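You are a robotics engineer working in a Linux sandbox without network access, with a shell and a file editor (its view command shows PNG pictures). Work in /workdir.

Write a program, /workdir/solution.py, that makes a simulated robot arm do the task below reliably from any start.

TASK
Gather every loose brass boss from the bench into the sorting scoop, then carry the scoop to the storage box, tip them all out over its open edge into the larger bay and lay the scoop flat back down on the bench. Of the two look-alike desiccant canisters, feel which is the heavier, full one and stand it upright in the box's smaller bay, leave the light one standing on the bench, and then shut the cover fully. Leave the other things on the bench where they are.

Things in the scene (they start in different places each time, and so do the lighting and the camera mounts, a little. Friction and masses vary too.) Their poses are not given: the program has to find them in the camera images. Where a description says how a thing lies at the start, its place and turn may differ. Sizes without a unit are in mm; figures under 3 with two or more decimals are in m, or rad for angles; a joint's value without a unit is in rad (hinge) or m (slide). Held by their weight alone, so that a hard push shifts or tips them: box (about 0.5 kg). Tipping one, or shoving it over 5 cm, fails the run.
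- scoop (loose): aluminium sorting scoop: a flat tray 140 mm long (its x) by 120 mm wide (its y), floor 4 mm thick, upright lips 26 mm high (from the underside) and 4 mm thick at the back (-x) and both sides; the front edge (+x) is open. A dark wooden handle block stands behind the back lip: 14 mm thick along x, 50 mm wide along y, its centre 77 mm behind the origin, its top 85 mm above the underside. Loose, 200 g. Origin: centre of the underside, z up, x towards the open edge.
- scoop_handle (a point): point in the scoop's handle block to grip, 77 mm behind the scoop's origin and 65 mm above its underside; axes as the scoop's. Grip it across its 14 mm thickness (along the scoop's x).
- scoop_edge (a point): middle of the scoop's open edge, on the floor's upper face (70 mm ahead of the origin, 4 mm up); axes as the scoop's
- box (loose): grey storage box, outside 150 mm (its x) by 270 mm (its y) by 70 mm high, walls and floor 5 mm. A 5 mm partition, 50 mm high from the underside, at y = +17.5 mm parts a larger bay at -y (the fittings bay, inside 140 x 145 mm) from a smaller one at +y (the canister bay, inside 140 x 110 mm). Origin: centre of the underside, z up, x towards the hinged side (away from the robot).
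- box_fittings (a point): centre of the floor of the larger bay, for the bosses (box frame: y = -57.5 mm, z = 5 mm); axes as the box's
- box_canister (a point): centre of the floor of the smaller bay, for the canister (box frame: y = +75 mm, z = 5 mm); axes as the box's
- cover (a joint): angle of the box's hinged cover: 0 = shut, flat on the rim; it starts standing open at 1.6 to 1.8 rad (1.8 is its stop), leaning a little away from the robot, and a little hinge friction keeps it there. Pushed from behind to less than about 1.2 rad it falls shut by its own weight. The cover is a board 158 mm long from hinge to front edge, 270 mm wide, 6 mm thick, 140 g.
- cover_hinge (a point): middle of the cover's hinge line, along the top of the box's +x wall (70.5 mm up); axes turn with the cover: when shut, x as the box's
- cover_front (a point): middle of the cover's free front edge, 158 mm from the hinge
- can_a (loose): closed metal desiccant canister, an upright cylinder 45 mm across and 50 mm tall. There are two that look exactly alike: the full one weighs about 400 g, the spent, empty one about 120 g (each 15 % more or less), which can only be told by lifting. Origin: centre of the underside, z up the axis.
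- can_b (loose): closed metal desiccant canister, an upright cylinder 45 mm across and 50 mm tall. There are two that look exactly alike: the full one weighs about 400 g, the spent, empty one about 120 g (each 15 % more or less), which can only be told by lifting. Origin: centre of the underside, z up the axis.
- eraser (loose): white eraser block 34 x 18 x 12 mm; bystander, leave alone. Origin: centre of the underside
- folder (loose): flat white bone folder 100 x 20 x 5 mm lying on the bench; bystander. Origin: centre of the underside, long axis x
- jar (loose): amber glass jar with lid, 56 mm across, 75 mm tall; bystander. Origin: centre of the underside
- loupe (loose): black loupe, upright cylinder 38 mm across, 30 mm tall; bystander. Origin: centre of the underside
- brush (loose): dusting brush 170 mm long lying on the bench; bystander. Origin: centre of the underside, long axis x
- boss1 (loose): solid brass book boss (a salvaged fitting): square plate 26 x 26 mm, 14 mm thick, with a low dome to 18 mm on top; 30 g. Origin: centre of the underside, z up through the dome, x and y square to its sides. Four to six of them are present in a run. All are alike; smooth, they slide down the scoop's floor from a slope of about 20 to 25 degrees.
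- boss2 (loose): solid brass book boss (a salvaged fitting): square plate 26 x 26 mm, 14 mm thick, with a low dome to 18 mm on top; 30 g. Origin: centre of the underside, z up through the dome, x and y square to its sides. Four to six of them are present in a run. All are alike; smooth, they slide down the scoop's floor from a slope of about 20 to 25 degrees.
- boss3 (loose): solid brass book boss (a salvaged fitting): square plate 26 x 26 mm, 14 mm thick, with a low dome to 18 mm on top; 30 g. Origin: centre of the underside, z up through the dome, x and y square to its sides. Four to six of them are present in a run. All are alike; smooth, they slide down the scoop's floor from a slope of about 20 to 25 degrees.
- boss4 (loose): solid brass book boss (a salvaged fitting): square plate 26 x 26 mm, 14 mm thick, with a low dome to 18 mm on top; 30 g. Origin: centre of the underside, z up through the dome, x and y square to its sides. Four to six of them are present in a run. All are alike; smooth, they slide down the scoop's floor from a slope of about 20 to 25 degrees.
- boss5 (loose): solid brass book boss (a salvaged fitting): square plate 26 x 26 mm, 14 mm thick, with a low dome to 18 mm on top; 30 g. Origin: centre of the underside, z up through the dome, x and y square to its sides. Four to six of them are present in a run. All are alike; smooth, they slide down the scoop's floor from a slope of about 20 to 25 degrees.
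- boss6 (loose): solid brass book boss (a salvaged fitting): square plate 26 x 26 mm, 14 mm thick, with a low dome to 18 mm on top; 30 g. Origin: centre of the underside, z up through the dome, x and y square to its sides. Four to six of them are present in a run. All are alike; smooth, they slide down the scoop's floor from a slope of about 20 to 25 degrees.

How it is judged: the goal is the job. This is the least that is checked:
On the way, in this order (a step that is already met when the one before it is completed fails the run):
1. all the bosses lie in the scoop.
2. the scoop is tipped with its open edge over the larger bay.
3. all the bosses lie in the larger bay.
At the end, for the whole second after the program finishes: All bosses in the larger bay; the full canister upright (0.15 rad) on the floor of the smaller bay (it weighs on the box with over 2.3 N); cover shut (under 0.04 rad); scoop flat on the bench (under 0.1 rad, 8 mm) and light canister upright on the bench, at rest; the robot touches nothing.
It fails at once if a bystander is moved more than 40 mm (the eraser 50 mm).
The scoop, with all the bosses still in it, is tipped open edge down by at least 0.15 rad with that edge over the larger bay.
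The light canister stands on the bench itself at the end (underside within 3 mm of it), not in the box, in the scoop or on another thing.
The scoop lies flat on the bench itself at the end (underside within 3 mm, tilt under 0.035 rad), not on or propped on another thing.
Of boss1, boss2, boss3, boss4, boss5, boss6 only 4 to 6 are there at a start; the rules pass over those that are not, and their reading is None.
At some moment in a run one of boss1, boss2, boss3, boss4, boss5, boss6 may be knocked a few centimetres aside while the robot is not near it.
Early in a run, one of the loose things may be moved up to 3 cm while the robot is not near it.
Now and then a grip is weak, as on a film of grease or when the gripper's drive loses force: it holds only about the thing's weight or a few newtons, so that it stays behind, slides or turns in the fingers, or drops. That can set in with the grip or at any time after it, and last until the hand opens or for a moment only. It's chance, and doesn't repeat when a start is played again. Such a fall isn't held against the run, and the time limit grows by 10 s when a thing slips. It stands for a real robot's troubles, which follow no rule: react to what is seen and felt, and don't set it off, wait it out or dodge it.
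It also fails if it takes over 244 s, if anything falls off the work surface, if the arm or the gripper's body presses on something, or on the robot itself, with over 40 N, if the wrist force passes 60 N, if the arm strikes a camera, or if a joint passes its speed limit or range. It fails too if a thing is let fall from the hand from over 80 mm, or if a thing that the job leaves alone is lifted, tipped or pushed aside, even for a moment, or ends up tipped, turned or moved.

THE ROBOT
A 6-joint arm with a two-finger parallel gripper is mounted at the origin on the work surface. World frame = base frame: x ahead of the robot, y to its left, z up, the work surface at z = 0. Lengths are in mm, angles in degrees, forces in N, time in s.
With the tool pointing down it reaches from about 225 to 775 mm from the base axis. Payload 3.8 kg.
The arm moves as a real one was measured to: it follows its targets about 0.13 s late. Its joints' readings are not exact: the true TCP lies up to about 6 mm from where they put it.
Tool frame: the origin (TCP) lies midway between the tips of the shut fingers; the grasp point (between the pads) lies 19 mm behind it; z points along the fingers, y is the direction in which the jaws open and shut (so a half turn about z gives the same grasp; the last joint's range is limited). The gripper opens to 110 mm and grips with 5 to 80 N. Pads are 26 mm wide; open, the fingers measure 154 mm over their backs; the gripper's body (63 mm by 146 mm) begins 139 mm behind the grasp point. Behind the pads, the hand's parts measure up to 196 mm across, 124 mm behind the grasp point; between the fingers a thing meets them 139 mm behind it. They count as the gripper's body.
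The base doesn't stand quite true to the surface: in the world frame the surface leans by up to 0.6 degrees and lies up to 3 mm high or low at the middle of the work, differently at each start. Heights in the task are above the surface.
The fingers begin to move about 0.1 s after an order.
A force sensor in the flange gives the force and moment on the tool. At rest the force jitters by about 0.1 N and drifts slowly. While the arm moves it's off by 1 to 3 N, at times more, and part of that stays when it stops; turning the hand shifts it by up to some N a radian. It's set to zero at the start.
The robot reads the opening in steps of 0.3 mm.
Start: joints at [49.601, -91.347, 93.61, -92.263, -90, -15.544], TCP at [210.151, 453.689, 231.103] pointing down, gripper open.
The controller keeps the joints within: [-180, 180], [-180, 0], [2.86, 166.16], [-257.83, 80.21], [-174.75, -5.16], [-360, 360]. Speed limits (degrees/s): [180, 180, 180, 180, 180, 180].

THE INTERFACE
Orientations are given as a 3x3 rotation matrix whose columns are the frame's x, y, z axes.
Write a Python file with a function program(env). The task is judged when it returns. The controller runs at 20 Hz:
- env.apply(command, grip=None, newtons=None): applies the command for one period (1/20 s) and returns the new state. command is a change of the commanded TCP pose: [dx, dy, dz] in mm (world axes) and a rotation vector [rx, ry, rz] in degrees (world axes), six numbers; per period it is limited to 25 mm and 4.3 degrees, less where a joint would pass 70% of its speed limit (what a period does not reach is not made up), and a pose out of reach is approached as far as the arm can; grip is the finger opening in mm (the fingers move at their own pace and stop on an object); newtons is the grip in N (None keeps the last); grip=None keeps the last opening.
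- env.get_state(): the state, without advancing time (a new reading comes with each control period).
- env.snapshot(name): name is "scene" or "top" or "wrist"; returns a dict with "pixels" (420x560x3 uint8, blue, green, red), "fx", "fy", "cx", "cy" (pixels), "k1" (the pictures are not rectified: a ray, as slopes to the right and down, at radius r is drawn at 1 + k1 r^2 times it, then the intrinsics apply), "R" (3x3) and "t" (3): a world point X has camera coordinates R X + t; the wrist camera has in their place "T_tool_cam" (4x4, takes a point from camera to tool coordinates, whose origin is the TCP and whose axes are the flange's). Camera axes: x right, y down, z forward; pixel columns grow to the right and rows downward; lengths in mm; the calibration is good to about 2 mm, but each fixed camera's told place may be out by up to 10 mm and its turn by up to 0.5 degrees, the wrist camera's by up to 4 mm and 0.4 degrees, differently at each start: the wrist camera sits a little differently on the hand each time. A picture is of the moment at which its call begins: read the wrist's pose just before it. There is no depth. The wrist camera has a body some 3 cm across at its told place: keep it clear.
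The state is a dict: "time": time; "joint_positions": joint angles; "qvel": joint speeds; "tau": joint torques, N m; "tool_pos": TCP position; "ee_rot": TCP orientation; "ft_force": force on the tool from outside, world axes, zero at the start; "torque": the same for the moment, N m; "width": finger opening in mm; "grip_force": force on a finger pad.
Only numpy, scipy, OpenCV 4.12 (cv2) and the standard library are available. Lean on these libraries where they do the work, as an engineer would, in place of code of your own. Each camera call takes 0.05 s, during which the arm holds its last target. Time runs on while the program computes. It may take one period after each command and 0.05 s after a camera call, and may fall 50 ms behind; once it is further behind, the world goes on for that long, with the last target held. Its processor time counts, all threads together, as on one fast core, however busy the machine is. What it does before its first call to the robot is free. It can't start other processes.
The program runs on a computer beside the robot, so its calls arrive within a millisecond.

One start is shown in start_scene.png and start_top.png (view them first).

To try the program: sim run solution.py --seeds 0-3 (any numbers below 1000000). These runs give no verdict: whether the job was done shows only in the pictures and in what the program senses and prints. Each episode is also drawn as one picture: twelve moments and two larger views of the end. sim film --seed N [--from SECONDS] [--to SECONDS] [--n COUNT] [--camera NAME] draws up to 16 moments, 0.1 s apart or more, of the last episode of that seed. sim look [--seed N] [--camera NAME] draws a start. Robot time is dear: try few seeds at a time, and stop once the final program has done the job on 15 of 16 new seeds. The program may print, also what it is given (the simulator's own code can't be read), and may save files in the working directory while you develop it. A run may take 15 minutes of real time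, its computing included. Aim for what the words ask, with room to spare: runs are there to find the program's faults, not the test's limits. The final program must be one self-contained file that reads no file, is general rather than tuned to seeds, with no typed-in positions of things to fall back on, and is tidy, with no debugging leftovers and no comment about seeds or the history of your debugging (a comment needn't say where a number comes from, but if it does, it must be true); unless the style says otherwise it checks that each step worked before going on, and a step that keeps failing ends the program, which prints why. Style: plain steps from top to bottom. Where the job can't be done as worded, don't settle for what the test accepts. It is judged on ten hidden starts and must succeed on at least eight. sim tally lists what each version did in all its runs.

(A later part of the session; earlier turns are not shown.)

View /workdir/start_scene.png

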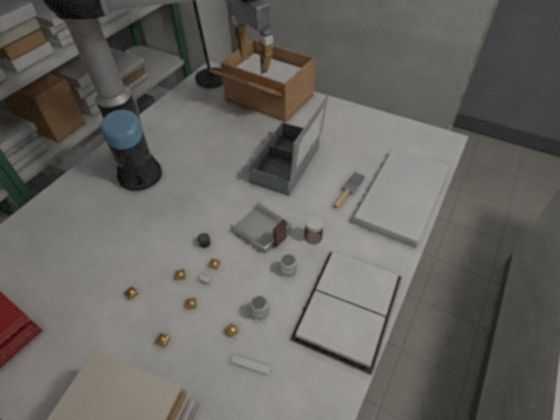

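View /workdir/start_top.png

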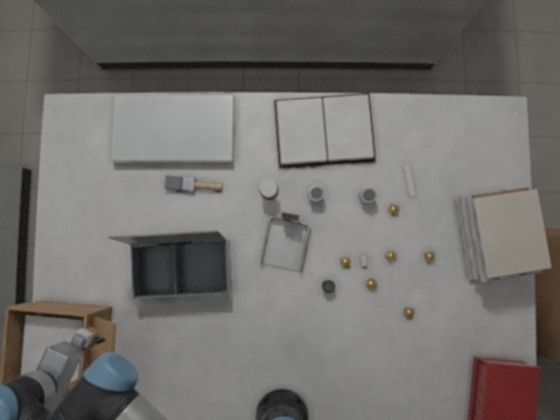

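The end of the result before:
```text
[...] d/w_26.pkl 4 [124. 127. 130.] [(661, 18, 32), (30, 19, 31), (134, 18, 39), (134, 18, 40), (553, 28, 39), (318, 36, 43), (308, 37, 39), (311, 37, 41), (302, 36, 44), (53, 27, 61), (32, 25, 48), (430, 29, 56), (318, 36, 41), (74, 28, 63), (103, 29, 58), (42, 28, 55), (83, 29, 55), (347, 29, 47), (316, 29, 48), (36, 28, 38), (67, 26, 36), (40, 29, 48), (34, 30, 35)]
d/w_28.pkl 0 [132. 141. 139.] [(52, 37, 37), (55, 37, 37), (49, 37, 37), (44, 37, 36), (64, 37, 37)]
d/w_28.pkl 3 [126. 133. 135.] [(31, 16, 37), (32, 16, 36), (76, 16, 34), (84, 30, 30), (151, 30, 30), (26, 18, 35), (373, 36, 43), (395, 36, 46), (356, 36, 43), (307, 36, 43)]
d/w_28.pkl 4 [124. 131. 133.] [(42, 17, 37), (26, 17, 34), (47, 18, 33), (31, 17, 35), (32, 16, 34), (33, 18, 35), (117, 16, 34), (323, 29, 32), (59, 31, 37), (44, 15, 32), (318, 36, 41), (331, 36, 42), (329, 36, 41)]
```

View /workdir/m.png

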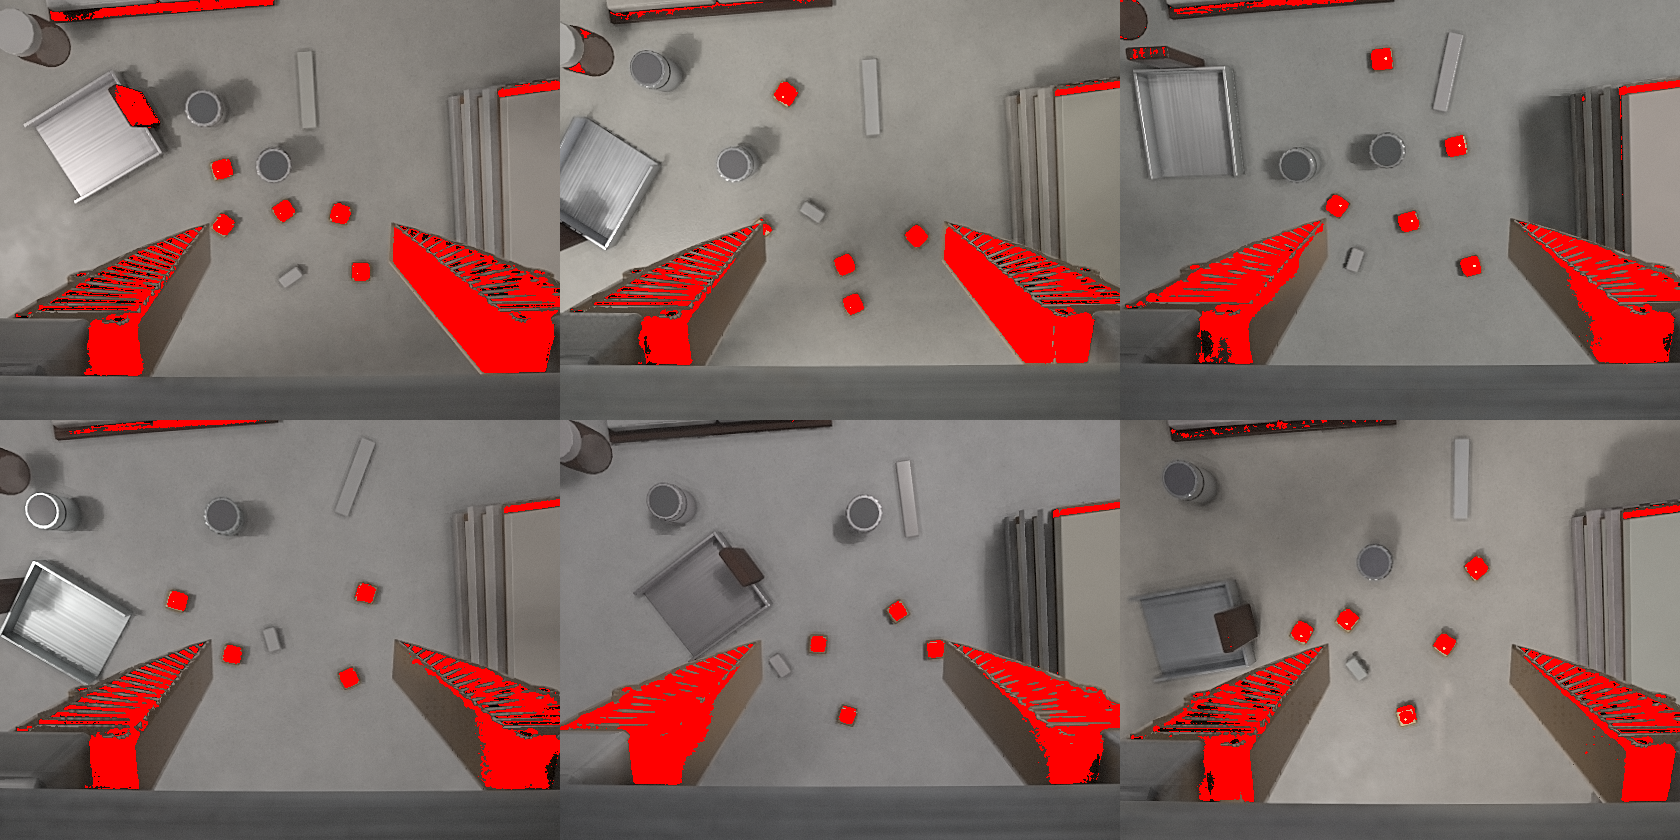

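```bash
cd /workdir; cat > p1.py <<'E'
"""Gather the bosses in the scoop, tip them into the box, stow the full canister, shut the cover.

Lengths are in mm, angles in degrees, forces in N.  A thing's pose is (x, y, z, yaw).  The hand's
pose is (x, y, z, yaw, tilt): at tilt 0 it points down, and a positive tilt lowers its y axis.
"""
from functools import cached_property

import cv2
import numpy as np
from scipy.optimize import differential_evolution
from scipy.spatial.transform import Rotation

cv2.setNumThreads(1)


class Failed(Exception):
    """A step cannot be completed; the program ends."""


class Slipped(Exception):
    """The thing in the hand has shifted or is gone."""


# ---------------------------------------------------------------------------------- geometry

def turn(points, yaw):
    """Points (..., 3) turned about z."""
    c, s = np.cos(np.radians(yaw)), np.sin(np.radians(yaw))
    x, y, z = np.moveaxis(np.asarray(points, float), -1, 0)
    return np.stack(np.broadcast_arrays(c * x - s * y, s * x + c * y, z), -1)


def to_world(pose, points):
    return turn(points, pose[..., 3]) + pose[..., :3]


def to_local(pose, points):
    return turn(np.asarray(points)[..., :3] - pose[:3], -pose[3])


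def gap(a, b):
    """Horizontal distance."""
    return np.hypot(a[0] - b[0], a[1] - b[1])


def hand_rotation(pose):
    return Rotation.from_euler("ZX", [pose[3], 180 + pose[4]], degrees=True)


def outline(*corners, spacing=5):
    """Edge samples along a polyline, shape (n, 2, 3): a point, and a second one 1 mm along."""
    samples = []
    for a, b in zip(np.array(corners[:-1], float), np.array(corners[1:], float)):
        length = np.linalg.norm(b - a)
        count = max(2, round(length / spacing))
        points = a + np.outer((np.arange(count) + 0.5) / count, b - a)
        samples.append(np.stack([points, points + (b - a) / length], 1))
    return np.concatenate(samples)


def rectangle(x0, x1, y0, y1, z, spacing=5):
    corners = (x0, y0, z), (x1, y0, z), (x1, y1, z), (x0, y1, z), (x0, y0, z)
    return outline(*corners, spacing=spacing)


def circle(radius, z):
    return outline(*turn([radius, 0, z], np.linspace(0, 360, 25)))


# The edges by which each thing is recognised from above, in its own frame.
SCOOP = np.concatenate([
    outline((70, -60, 26), (-70, -60, 26), (-70, -25, 26)),
    outline((70, 60, 26), (-70, 60, 26), (-70, 25, 26)),
    outline((70, -56, 26), (-66, -56, 26), (-66, 56, 26), (70, 56, 26)),
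    outline((70, -56, 4), (70, 56, 4)),
    rectangle(-84, -70, -25, 25, 85, spacing=2.5)])
BOX = np.concatenate([
    outline((75, -135, 70), (-75, -135, 70), (-75, 135, 70), (75, 135, 70), spacing=8),
    rectangle(-70, 70, -130, 130, 70, spacing=8),
    outline((-70, 15, 50), (70, 15, 50), spacing=8),
    outline((-70, 20, 50), (70, 20, 50), spacing=8)])
CANISTER = np.concatenate([circle(22.5, 50), circle(18, 50)])
LOUPE = np.concatenate([circle(19, 30), circle(15, 30)])
JAR = circle(28, 75)


def cover_edges(angle):
    """The free edges of the cover's outer face in the box frame, opened by angle (rad)."""
    along, out = np.array([-np.cos(angle), 0, np.sin(angle)]), np.array([np.sin(angle), 0, np.cos(angle)])
    corners = [np.array([75, y, 70.5]) + 6 * out + r * along
               for r, y in ((0, -135), (158, -135), (158, 135), (0, 135))]
    return outline(*corners, spacing=8)


def finger_outline(side, width):
    """Corners of one finger and its carriage in the tool frame, drawn a little large."""
    return np.array([(x, side * (width / 2 + y), z) for x in (-15, 15)
                     for y, z in ((-1.5, 2), (3, 2), (42, -88), (46, -125), (-3, -125))])


# ------------------------------------------------------------------------------------ seeing

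class View:
    """One picture, with the camera's pose (world to camera) and a mask of the usable pixels."""

    def __init__(self, shot, rotation, shift):
        self.shot, self.rotation, self.shift = shot, rotation, shift
        self.usable = np.zeros(shot["pixels"].shape[:2], np.float32)
        self.usable[2:-2, 2:-2] = 1

    def project(self, points):
        shot = self.shot
        p = points @ self.rotation.T + self.shift
        depth = np.maximum(p[..., 2], 20)
        x, y = p[..., 0] / depth, p[..., 1] / depth
        bend = 1 + shot["k1"] * np.minimum(x * x + y * y, 2)
        return np.stack([shot["fx"] * x * bend + shot["cx"],
                         shot["fy"] * y * bend + shot["cy"]], -1).astype(np.float32)

    def hide(self, corners):
        """Mark what lies behind a convex body as unusable."""
        hull = cv2.convexHull(self.project(corners).round().astype(np.int32))
        cv2.fillConvexPoly(self.usable, hull, 0)

    def sample(self, image, points):
        """Values of an image at a 2-D array of world points."""
        return cv2.remap(image, self.project(points), None, cv2.INTER_LINEAR)

    @cached_property
    def edges(self):
        """Edge strength (0 to 1) times the cosine and sine of twice the gradient's direction."""
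        grey = cv2.cvtColor(self.shot["pixels"], cv2.COLOR_BGR2GRAY).astype(np.float32)
        level = cv2.GaussianBlur(np.log(grey + 20), (0, 0), 0.7)
        gx, gy = (cv2.Scharr(level, -1, *d, scale=1 / 32) for d in ((1, 0), (0, 1)))
        size = cv2.magnitude(gx, gy) + 1e-6
        weight = self.usable / (size * (size + 0.05))
        return cv2.merge([(gx * gx - gy * gy) * weight, 2 * gx * gy * weight])

    @cached_property
    def brass(self):
        """1 where a pixel is brass-coloured, once the bench's tint is taken out."""
        pixels = self.shot["pixels"].astype(np.float32)
        tint = np.median(pixels[::8, ::8][self.usable[::8, ::8] > 0], axis=0)
        pixels = cv2.GaussianBlur(pixels * (tint.mean() / tint), (0, 0), 0.7)
        hsv = cv2.cvtColor(pixels, cv2.COLOR_BGR2HSV)
        return cv2.inRange(hsv, (26, 0.23, 20), (55, 1, 300)).astype(np.float32) / 255 * self.usable

    def agreement(self, edges):
        """How well the picture bears out each of several sets of edges, shape (sets, n, 2, 3)."""
        pixels = self.project(edges)
        du, dv = np.moveaxis(pixels[:, :, 1] - pixels[:, :, 0], -1, 0)
        found = cv2.remap(self.edges, np.ascontiguousarray(pixels[:, :, 0]), None, cv2.INTER_LINEAR)
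        along = found[..., 0] * (du * du - dv * dv) + found[..., 1] * 2 * du * dv
        return -np.mean(along / (du * du + dv * dv + 1e-9), axis=1)

    def edges_on(self, grid):
        """The edges, softened and laid on a horizontal grid, with directions in world axes."""
        found = self.sample(cv2.GaussianBlur(self.edges, (0, 0), 1.2), grid)
        right = np.arctan2(self.rotation[0, 1], self.rotation[0, 0])
        return (found[..., 0] - 1j * found[..., 1]) * np.exp(2j * right)


def plane_grid(centre, half, step):
    """World points on a level rectangle: rows run along y, columns along x."""
    x, y = (np.arange(-h, h + step / 2, step) for h in np.broadcast_to(half, 2))
    return (np.stack([*np.meshgrid(x, y), np.zeros((len(y), len(x)))], -1) + centre[:3]).astype(np.float32)


def search(model, views, centre, half, yaws=(0,), count=1):
    """The likeliest poses of a model within half of centre, by correlation on the planes of its edges."""
    step = 3
    radius = int(np.hypot(*model[:, 0, :2].T).max() / step) + 2
    grid = plane_grid(centre, np.add(half, radius * step), step)
    scores = 0
    for z in np.unique(model[:, 0, 2]):
        plane = grid + np.float32([0, 0, z])
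        field = sum(v.edges_on(plane) for v in views) / (0.5 + sum(v.sample(v.usable, plane) for v in views))
        field = np.float32(np.dstack([field.real, field.imag]))
        layer = []
        for yaw in yaws:
            edges = turn(model[model[:, 0, 2] == z], yaw)
            dx, dy, _ = (edges[:, 1] - edges[:, 0]).T
            columns, rows = (edges[:, 0, :2] / step + radius).round().astype(int).T
            template = np.zeros((2 * radius + 1, 2 * radius + 1, 2), np.float32)
            np.add.at(template, (rows, columns), np.c_[dy * dy - dx * dx, -2 * dx * dy])
            layer.append(cv2.matchTemplate(field, template, cv2.TM_CCORR))
        scores = scores + np.array(layer)
    grid = grid[radius:-radius, radius:-radius]
    poses = []
    for _ in range(count):
        k, row, column = np.unravel_index(scores.argmax(), scores.shape)
        poses.append(np.r_[grid[row, column], yaws[k]].astype(float))
        scores[:, np.linalg.norm(grid - grid[row, column], axis=-1) < 35] = -np.inf
    return poses


def maximise(score, start, spans):
    """The best parameters within spans of start, and their score; score takes one set per row."""
    free = np.flatnonzero(spans)

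    def spread(offsets):
        sets = np.tile(np.asarray(start, float), (len(offsets), 1))
        sets[:, free] += offsets
        return sets

    best = differential_evolution(lambda x: -score(spread(x.T)), [(-spans[i], spans[i]) for i in free],
                                  popsize=12, maxiter=30, tol=0.002, polish=False, rng=0,
                                  x0=np.zeros(len(free)), vectorized=True, updating="deferred")
    return spread(best.x[None])[0], -best.fun


def refine(model, views, pose, spans):
    """The pose of a model that fits the views best, and the fit's score summed over the views."""
    def score(poses):
        edges = to_world(poses[:, None, None], model)
        return sum(view.agreement(edges) for view in views)
    return maximise(score, pose, spans)


def brass_patches(views, centre, half, step):
    """Brass patches seen by most views on the level of a boss's middle: (pose, long side, short side, area)."""
    grid = plane_grid(centre, half, step) + np.float32([0, 0, 8])
    seen = sum(view.sample(view.usable, grid) for view in views)
    mask = np.uint8(sum(view.sample(view.brass, grid) for view in views) > 0.45 * seen + 0.05)
    mask = cv2.morphologyEx(mask, cv2.MORPH_OPEN, np.ones((3, 3), np.uint8))
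    patches = []
    for contour in cv2.findContours(mask, cv2.RETR_EXTERNAL, cv2.CHAIN_APPROX_NONE)[0]:
        middle, sides, yaw = cv2.minAreaRect(contour)
        pose = np.r_[grid[0, 0, :2] + step * np.array(middle), centre[2], yaw + 90 * (sides[0] < sides[1])]
        area = (cv2.contourArea(contour) + len(contour) / 2) * step ** 2
        if area > 150:
            patches.append((pose, step * (max(sides) + 0.5), step * (min(sides) + 0.5), area))
    return patches


def camera_offset(shots, width):
    """How far the wrist camera sits from its told place, from where the open fingertips appear."""
    to_camera = np.linalg.inv(shots[0]["T_tool_cam"])
    views = [View(shot, to_camera[:3, :3], to_camera[:3, 3]) for shot in shots]
    half = width / 2
    model = np.concatenate([
        outline((-13, s * (half + 8.6), -22), (-13, s * (half + 1), 0), (-13, s * half, 0),
                (13, s * half, 0), (13, s * half, -22), spacing=1.5) for s in (-1, 1)])
    pose, score = refine(model, views, np.zeros(4), (7, 7, 7, 0))
    return -pose[:3], score / len(views)


def wrist_view(shot, state, offset):
    """The view of a wrist picture taken in this state, without the pixels that the hand covers."""
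    mount = shot["T_tool_cam"]
    axes, tip = state["ee_rot"], state["tool_pos"]
    rotation = (axes @ mount[:3, :3]).T
    view = View(shot, rotation, -rotation @ (tip + axes @ (mount[:3, 3] + offset)))
    for side in (-1, 1):
        view.hide(finger_outline(side, state["width"]) @ axes.T + tip)
    view.usable[int(0.72 * len(view.usable)):] = 0
    return view
E
cat > t2.py <<'E'
import pickle,glob,show,time
from p1 import *
np.set_printoptions(precision=1,suppress=True)
def draw(im,v,model,pose,c):
    for p in v.project(to_world(pose,model[:,0])): cv2.circle(im,tuple(int(round(q*16)) for q in p*2+.5),12,c,-1,cv2.LINE_AA,4)
ims=[]
for f in sorted(glob.glob('d/w_*.pkl')):
    o,l=pickle.load(open(f,'rb')); t=time.process_time()
    off,sc=camera_offset(o[2:],o[2]['st']['width']); print(f,off,round(sc,2),time.process_time()-t)
    V=[wrist_view(s,s['st'],off) for s in o[2:]]
    top=View(o[0],o[0]['R'],o[0]['t'])
    C=np.array([470,0,0.]);H=(260,520)
    b0,=search(BOX,[top],C,H,np.arange(-30,31,3.))
    box,sb=refine(BOX,V[:1],search(BOX,V[:1],b0,30,b0[3]+np.arange(-6,7,2.))[0],(5,5,9,2)); print(' box',b0,box,round(sb,2),time.process_time()-t)
    s0,=search(SCOOP,V,C,H,np.arange(0,360,5.)); sp,ss=refine(SCOOP,V,s0,(5,5,8,4)); print(' scoop',s0,sp,round(ss,2),time.process_time()-t)
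    R={}
    for n,m,k in (('can',CANISTER,4),('loupe',LOUPE,3),('jar',JAR,2)):
        R[n]=[refine(m,V,p,(4,4,6,0)) for p in search(m,V,C,H,count=k)]
        print(' ',n,[(p[:3],round(float(s/sum(v.sample(v.usable,to_world(p,m[None,:,0])).mean() for v in V)),2)) for p,s in R[n]])
    P=brass_patches(V,C,(300,600),2); print('  ',[(p[[0,1,3]],round(a),round(b),round(c)) for p,a,b,c in P],time.process_time()-t)
    print('  top',[(p[[0,1]],round(a),round(b)) for p,a,b,c in brass_patches([top],C,(300,600),2) if a<60])
    for v in V[:2]:
        im=cv2.resize((v.shot['pixels']*(.5+.5*v.usable[...,None])).astype(np.uint8),None,fx=2,fy=2)
        draw(im,v,BOX,box,(0,255,0));draw(im,v,SCOOP,sp,(0,0,255))
        for p,s in R['can'][:2]: draw(im,v,CANISTER,p,(255,0,0))
        draw(im,v,LOUPE,R['loupe'][0][0],(0,255,255));draw(im,v,JAR,R['jar'][0][0],(255,0,255))
        ims.append(im[:680])
show.sheet(ims[:6],'m.png',2)
E
python3 t2.py
```

View /workdir/m.png

```text
d/w_0.pkl [-2.   1.2  2.3] 0.6 0.09660814399999995
 box [510. 359.   0.   3.] [504.9 351.4   3.1   3.7] 0.59 0.47172930999999996
 scoop [561. -43.   0. 120.] [561.9 -41.9   0.8 119. ] 1.63 2.101934571
  can [(array([ 598.4, -192.7,    2.2]), 0.62), (array([ 527.8, -278. ,    1.4]), 0.55), (array([ 369.7, -124.4,   -6. ]), 0.33), (array([642.3, 280.2,  -5.8]), 0.26)]
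  loupe [(array([ 369.2, -126. ,    2.1]), 0.68), (array([ 526.7, -277.3,    0. ]), 0.37), (array([ 599.8, -193.8,    6. ]), 0.37)]
  jar [(array([679.7,  13.5,  -5.8]), 0.37), (array([ 520.2, -267.2,   -5.8]), 0.21)]
   [(array([296., 559.,  90.]), 83, 41, 2020), (array([637., 202., 180.]), 15, 13, 180), (array([ 519.8, -207.1,  104. ]), 31, 29, 808), (array([ 441. , -205.7,  143.1]), 30, 30, 788), (array([ 461. , -291.7,  126.9]), 31, 29, 788), (array([ 456.6, -370.4,   76. ]), 32, 31, 836), (array([ 371., -402.,   90.]), 29, 27, 784)] 2.6292753859999998
  top [(array([ 530., -201.]), 27, 25), (array([ 451., -200.]), 29, 27), (array([ 473., -285.]), 29, 26), (array([ 469., -364.]), 29, 27), (array([ 383., -399.]), 31, 27)]
d/w_10.pkl [-1.7 -2.3 -0.5] 0.54 0.08629238599999978
 box [351. 335.   0.   0.] [350.  326.7   2.   -1.4] 0.52 0.45032671599999974
 scoop [501.  47.   0. 325.] [500.2  47.4   2.3 326. ] 1.67 2.094618041
  can [(array([ 528.5, -155.4,   -0.1]), 0.48), (array([646.3, -55.9,  -0.2]), 0.5), (array([ 348.1, -112.3,   -5.9]), 0.37), (array([666.8,  40.1,   1.5]), 0.26)]
  loupe [(array([ 347.8, -113.3,    1.9]), 0.69), (array([ 320.5, -305.3,   -6. ]), 0.36), (array([ 528., -160.,    6.]), 0.34)]
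  jar [(array([668.8,  35.3,  -6. ]), 0.43), (array([ 527.5, -155.7,    0.7]), 0.2)]
   [(array([297., 562.,  90.]), 77, 35, 1648), (array([666., 184.,  90.]), 85, 21, 1600), (array([ 433., -175.,   45.]), 29, 29, 760), (array([ 620. , -218. ,  146.3]), 30, 29, 764), (array([ 379.9, -296.1,  113.2]), 30, 30, 800), (array([ 318.8, -309.6,  116.6]), 31, 30, 816), (array([ 423., -400.,   45.]), 31, 31, 820), (array([ 626., -588.,   90.]), 25, 13, 292)] 2.5513171719999996
  top [(array([ 438., -167.]), 27, 25), (array([ 624., -206.]), 29, 29), (array([ 385.7, -287.5]), 28, 27), (array([ 325., -302.]), 29, 27), (array([ 430., -390.]), 29, 29)]
d/w_12.pkl [ 1.5 -0.3  4.2] 0.61 0.07955488099999997
 box [474. 353.   0.  -3.] [489.9 336.7  -4.9  -5.7] 0.53 0.4295988099999999
 scoop [576. -10.   0. 180.] [576.5 -11.2   0.8 182. ] 1.62 2.0296628509999994
  can [(array([ 524. , -158.3,   -0.1]), 0.55), (array([ 543.3, -272.1,    2.8]), 0.62), (array([ 374. , -111.7,   -6. ]), 0.32), (array([642.6, 293.5,  -0.6]), 0.25)]
  loupe [(array([ 374.5, -112.4,    0.4]), 0.67), (array([ 521.3, -160.4,    3.4]), 0.38), (array([ 548.3, -356.7,   -5.9]), 0.35)]
  jar [(array([ 521.6, -156.4,    0.8]), 0.23), (array([698.4,  56.3,  -5.9]), 0.53)]
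   [(array([301., 574.,  90.]), 53, 35, 1116), (array([666.6, 258.5, 109.3]), 86, 21, 1580), (array([ 464.4, -200.7,   51.3]), 31, 30, 820), (array([ 659., -267.,   90.]), 31, 27, 816), (array([ 443., -300.,  180.]), 31, 29, 792), (array([ 546.5, -363.7,  101.3]), 31, 30, 780), (array([ 376.4, -389.6,  104. ]), 32, 29, 808)] 2.5132850730000005
  top [(array([ 469., -187.]), 27, 27), (array([ 663., -252.]), 29, 27), (array([ 448., -286.]), 29, 29), (array([ 552., -348.]), 29, 25), (array([ 384., -376.]), 33, 29)]
d/w_13.pkl [0.5 2.5 3.2] 0.67 0.07697769899999862
 box [507. 395.   0.  -6.] [496.4 379.   -0.2  -6.5] 0.62 0.46829709999999913
 scoop [471.  11.   0. 240.] [470.   11.9  -0.4 238.1] 1.87 2.103383288
  can [(array([618.5,   6.8,  -3.2]), 0.58), (array([ 611. , -214.4,    1.5]), 0.51), (array([351.2, -98.7,  -5.6]), 0.32), (array([648.7, 266.4,  -5.6]), 0.33)]
  loupe [(array([348. , -98.1,  -0.6]), 0.59), (array([ 511.2, -396.6,   -6. ]), 0.31), (array([619.2,   7. ,   4.6]), 0.35)]
  jar [(array([660.9,  65.5,  -5.9]), 0.36), (array([465.9, 485.9,  -4.3]), 0.28)]
   [(array([298., 559.,  90.]), 83, 37, 1864), (array([665.5, 225.1, 101.9]), 85, 21, 1548), (array([ 500.1, -143.7,   74.1]), 30, 28, 752), (array([ 424.4, -217.4,   76. ]), 30, 28, 728), (array([ 389.6, -385.2,  116.6]), 31, 28, 756), (array([ 511., -402.,  166.]), 29, 29, 744), (array([ 624.9, -590.2,  102.5]), 23, 11, 232)] 2.5699790059999987
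  top [(array([ 517., -127.]), 23, 23), (array([ 442., -204.]), 25, 21), (array([ 409., -370.]), 25, 25), (array([ 531., -388.]), 25, 23)]
d/w_15.pkl [ 0.2 -3.5  3.7] 0.61 0.06729635199999962
 box [510. 356.   0.   0.] [530.2 343.1  -1.7   0. ] 0.59 0.4172771709999985
 scoop [ 504. -106.    0.  125.] [ 505.2 -106.2   -4.5  125.3] 1.38 2.0803097299999997
  can [(array([ 614. , -320.7,   -4.1]), 0.6), (array([629.4, -77.1,  -2.9]), 0.56), (array([671., 261.,  -5.]), 0.3), (array([667.3,  68.8,  -5.9]), 0.26)]
  loupe [(array([ 372.4, -103.7,   -3.5]), 0.61), (array([ 615.2, -323.4,    6. ]), 0.44), (array([630.2, -78.9,   4.7]), 0.38)]
  jar [(array([697.7,  30.6,  -6. ]), 0.53), (array([ 605. , -302.1,   -6. ]), 0.25)]
   [(array([299., 570.,  90.]), 61, 31, 1204), (array([683. , 217.8,  95.7]), 82, 19, 1372), (array([ 438., -258.,   90.]), 29, 29, 772), (array([ 330., -301.,  180.]), 29, 27, 704), (array([ 484.6, -368.8,  126.9]), 32, 29, 776), (array([ 432., -425.,   90.]), 31, 29, 796), (array([ 620.8, -585.9,   98.1]), 30, 12, 316)] 2.5649785629999986
  top [(array([685.1, 232. ]), 54, 11), (array([ 447., -250.]), 25, 23), (array([ 338., -294.]), 25, 21), (array([ 496., -360.]), 25, 25), (array([ 442., -417.]), 27, 25)]
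d/w_18.pkl [-2.   0.8  4. ] 0.65 0.06065583699999877
 box [546. 302.   0.  -6.] [542.9 291.    1.1  -5.7] 0.55 0.4120375369999998
 scoop [462.  -1.   0. 100.] [460.2  -0.9  -2.4  99.8] 2.02 1.946887885999999
  can [(array([655.8, -23.9,   2.3]), 0.47), (array([ 556.7, -254.8,    2.4]), 0.44), (array([342. , -78.7,  -6. ]), 0.34), (array([ 550.1, -380.7,   -6. ]), 0.26)]
  loupe [(array([341.1, -79.7,   2. ]), 0.63), (array([ 552.4, -387. ,   -6. ]), 0.37), (array([ 337.7, -292.8,   -6. ]), 0.3)]
  jar [(array([672.1, 229.6,   1.6]), 0.24), (array([350.1, -84.8,  -4.5]), 0.16)]
   [(array([297., 556.,  90.]), 89, 43, 2356), (array([685.8, 216.1,  95.4]), 82, 20, 1400), (array([ 458.4, -149.9,   56.3]), 30, 29, 792), (array([ 476.5, -214.5,   45. ]), 29, 28, 716), (array([ 334.1, -296.2,   14. ]), 31, 30, 800), (array([ 441.3, -351. ,   53.1]), 31, 30, 820), (array([ 547., -390.,  135.]), 31, 31, 784), (array([ 621., -592.,   90.]), 17, 11, 180)] 2.4125918949999985
  top [(array([ 465., -137.]), 27, 27), (array([ 485.3, -201.2]), 28, 27), (array([ 345.8, -283.6]), 30, 29), (array([ 452.8, -335.9]), 32, 29), (array([ 557.5, -373.5]), 31, 26)]
d/w_21.pkl [1.5 0.7 2.5] 0.67 0.070191003999998
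 box [411. 380.   0.  -3.] [403.9 361.1  -2.7  -4.1] 0.52 0.37642119999999935
 scoop [576.  71.   0. 350.] [574.5  72.   -0.5 349. ] 1.28 1.895199108
  can [(array([ 506.1, -259.9,    4.7]), 0.46), (array([ 586.6, -224. ,    5.8]), 0.54), (array([351.4, -97.8,  -6. ]), 0.37), (array([639.3, 280. ,   5.7]), 0.27)]
  loupe [(array([351.5, -98.4,   2.7]), 0.68), (array([ 505.1, -412.2,   -6. ]), 0.36), (array([ 481.3, -331. ,   -5.8]), 0.33)]
  jar [(array([ 503.4, -248. ,   -6. ]), 0.23), (array([635. , 263.6,  -5.7]), 0.24)]
   [(array([301., 564.,  90.]), 73, 35, 1464), (array([664.5, 231.8, 102.5]), 28, 16, 316), (array([670., 202.,  90.]), 25, 13, 264), (array([675.6, 175. , 130.6]), 25, 13, 200), (array([ 406., -133.,  180.]), 29, 27, 772), (array([ 481., -337.,   90.]), 31, 27, 840), (array([ 573., -358.,   45.]), 34, 31, 864), (array([ 507., -416.,  180.]), 31, 29, 780), (array([ 626.2, -591. ,  101.3]), 21, 11, 200)] 2.3756745079999995
  top [(array([303., 583.]), 35, 19), (array([273., 571.]), 15, 15), (array([288., 542.]), 53, 37), (array([ 420., -117.]), 25, 23), (array([ 496., -319.]), 29, 27), (array([ 588., -340.]), 26, 26), (array([ 522., -400.]), 29, 25)]
d/w_24.pkl [ 3.6 -2.8  0.2] 0.63 0.07072589500000248
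 box [411. 314.   0.  -3.] [431.  299.2   1.6  -2.3] 0.64 0.4228832560000022
 scoop [558.  50.   0. 240.] [559.   49.8   2.  240.5] 1.32 1.9788294430000022
  can [(array([ 520.1, -205.1,   -1.4]), 0.51), (array([ 654.1, -204.5,    0.6]), 0.54), (array([ 350.2, -123.6,   -6. ]), 0.32), (array([654. , 235.3,  -5.8]), 0.38)]
  loupe [(array([ 349.9, -124.8,   -1.4]), 0.67), (array([ 519. , -202. ,    1.2]), 0.36), (array([ 548.3, -450.1,   -5.6]), 0.45)]
  jar [(array([689.1,  31.2,  -4. ]), 0.35), (array([ 520.5, -202.2,   -4.5]), 0.23)]
   [(array([305., 577.,  90.]), 47, 23, 672), (array([660.6, 188.1,  91.8]), 81, 20, 1528), (array([ 572.8, -284.6,  116.6]), 30, 29, 760), (array([ 454.3, -292.8,   76. ]), 31, 27, 756), (array([ 294., -368.,  104.]), 30, 29, 768), (array([ 547.4, -452.6,  111.8]), 30, 28, 760), (array([ 624.7, -587.2,   99.5]), 29, 13, 324)] 2.423838945
  top [(array([265., 579.]), 15, 11), (array([282.3, 531.1]), 25, 13), (array([ 571., -264.]), 25, 23), (array([ 454., -274.]), 25, 25), (array([ 296., -353.]), 27, 25), (array([ 548., -433.]), 27, 25)]
d/w_26.pkl [-2.9 -0.9  2.1] 0.65 0.06956754300000156
 box [495. 356.   0.   3.] [503.1 345.5  -4.6   3.4] 0.65 0.40545104100000273
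 scoop [456.  26.   0.  85.] [454.8  26.2  -4.7  84.6] 1.93 2.088526536
  can [(array([ 568.1, -164. ,    0.2]), 0.5), (array([574. , -31.2,   0.7]), 0.41), (array([ 355.3, -131.5,   -6. ]), 0.33), (array([655. , 300.7,   5.1]), 0.38)]
  loupe [(array([ 352.2, -134.7,   -2. ]), 0.65), (array([ 568.2, -164.6,    5.3]), 0.35), (array([ 416. , -410.9,   -6. ]), 0.31)]
  jar [(array([680.5,  41. ,   0.2]), 0.34), (array([464.5, 237.7,  -5.9]), 0.21)]
   [(array([296., 552.,  90.]), 97, 45, 2500), (array([664.6, 229.1,  92.9]), 83, 20, 1480), (array([ 433.6, -123. ,   38.7]), 30, 29, 756), (array([ 459.3, -256.1,   71.6]), 29, 29, 748), (array([ 526.4, -278.9,   56.3]), 31, 29, 780), (array([ 461.4, -370.6,   68.2]), 31, 28, 788), (array([ 413., -416.,   90.]), 29, 27, 752), (array([ 621.8, -588.2,  101.3]), 26, 14, 316)] 2.564144582000001
  top [(array([ 427., -113.]), 23, 23), (array([ 453., -246.]), 23, 21), (array([ 520., -267.]), 25, 23), (array([ 457., -359.]), 23, 23), (array([ 408., -405.]), 25, 23)]
d/w_28.pkl [ 2.4 -1.1 -0.4] 0.56 0.07321901699999955
 box [402. 203.   0.  -6.] [406.5 189.2   3.7  -6.9] 0.53 0.4075299639999983
 scoop [594.   5.   0.  65.] [592.1   4.7  -0.2  66.7] 1.32 2.014436531000001
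  can [(array([ 643.1, -156.3,    4.4]), 0.59), (array([ 553.7, -174. ,    4.1]), 0.54), (array([386.7, -70. ,  -6. ]), 0.29), (array([645.7, 272.2,   1.8]), 0.29)]
  loupe [(array([382.8, -71.5,   1.9]), 0.63), (array([ 485.6, -387.2,   -6. ]), 0.32), (array([ 645.4, -161.6,    6. ]), 0.37)]
  jar [(array([564. , 169. ,  -4.9]), 0.33), (array([ 543.8, -172.5,   -3.3]), 0.22)]
   [(array([304., 567.,  90.]), 67, 29, 1224), (array([654.4, 237.1,  92.4]), 84, 19, 1376), (array([ 441.2, -142.6,   63.4]), 30, 29, 768), (array([ 472., -241.,   90.]), 31, 29, 828), (array([ 516., -312.,   90.]), 33, 29, 836), (array([ 486., -394.,   90.]), 29, 29, 752), (array([ 401.4, -480.9,   56.3]), 30, 30, 788), (array([ 624.8, -590. ,  102.5]), 24, 12, 236)] 2.5035249959999994
  top [(array([ 440., -128.]), 25, 25), (array([ 474., -226.]), 25, 25), (array([ 518., -294.]), 29, 25), (array([ 490., -378.]), 29, 29), (array([ 410.5, -468.5]), 31, 29)]
```

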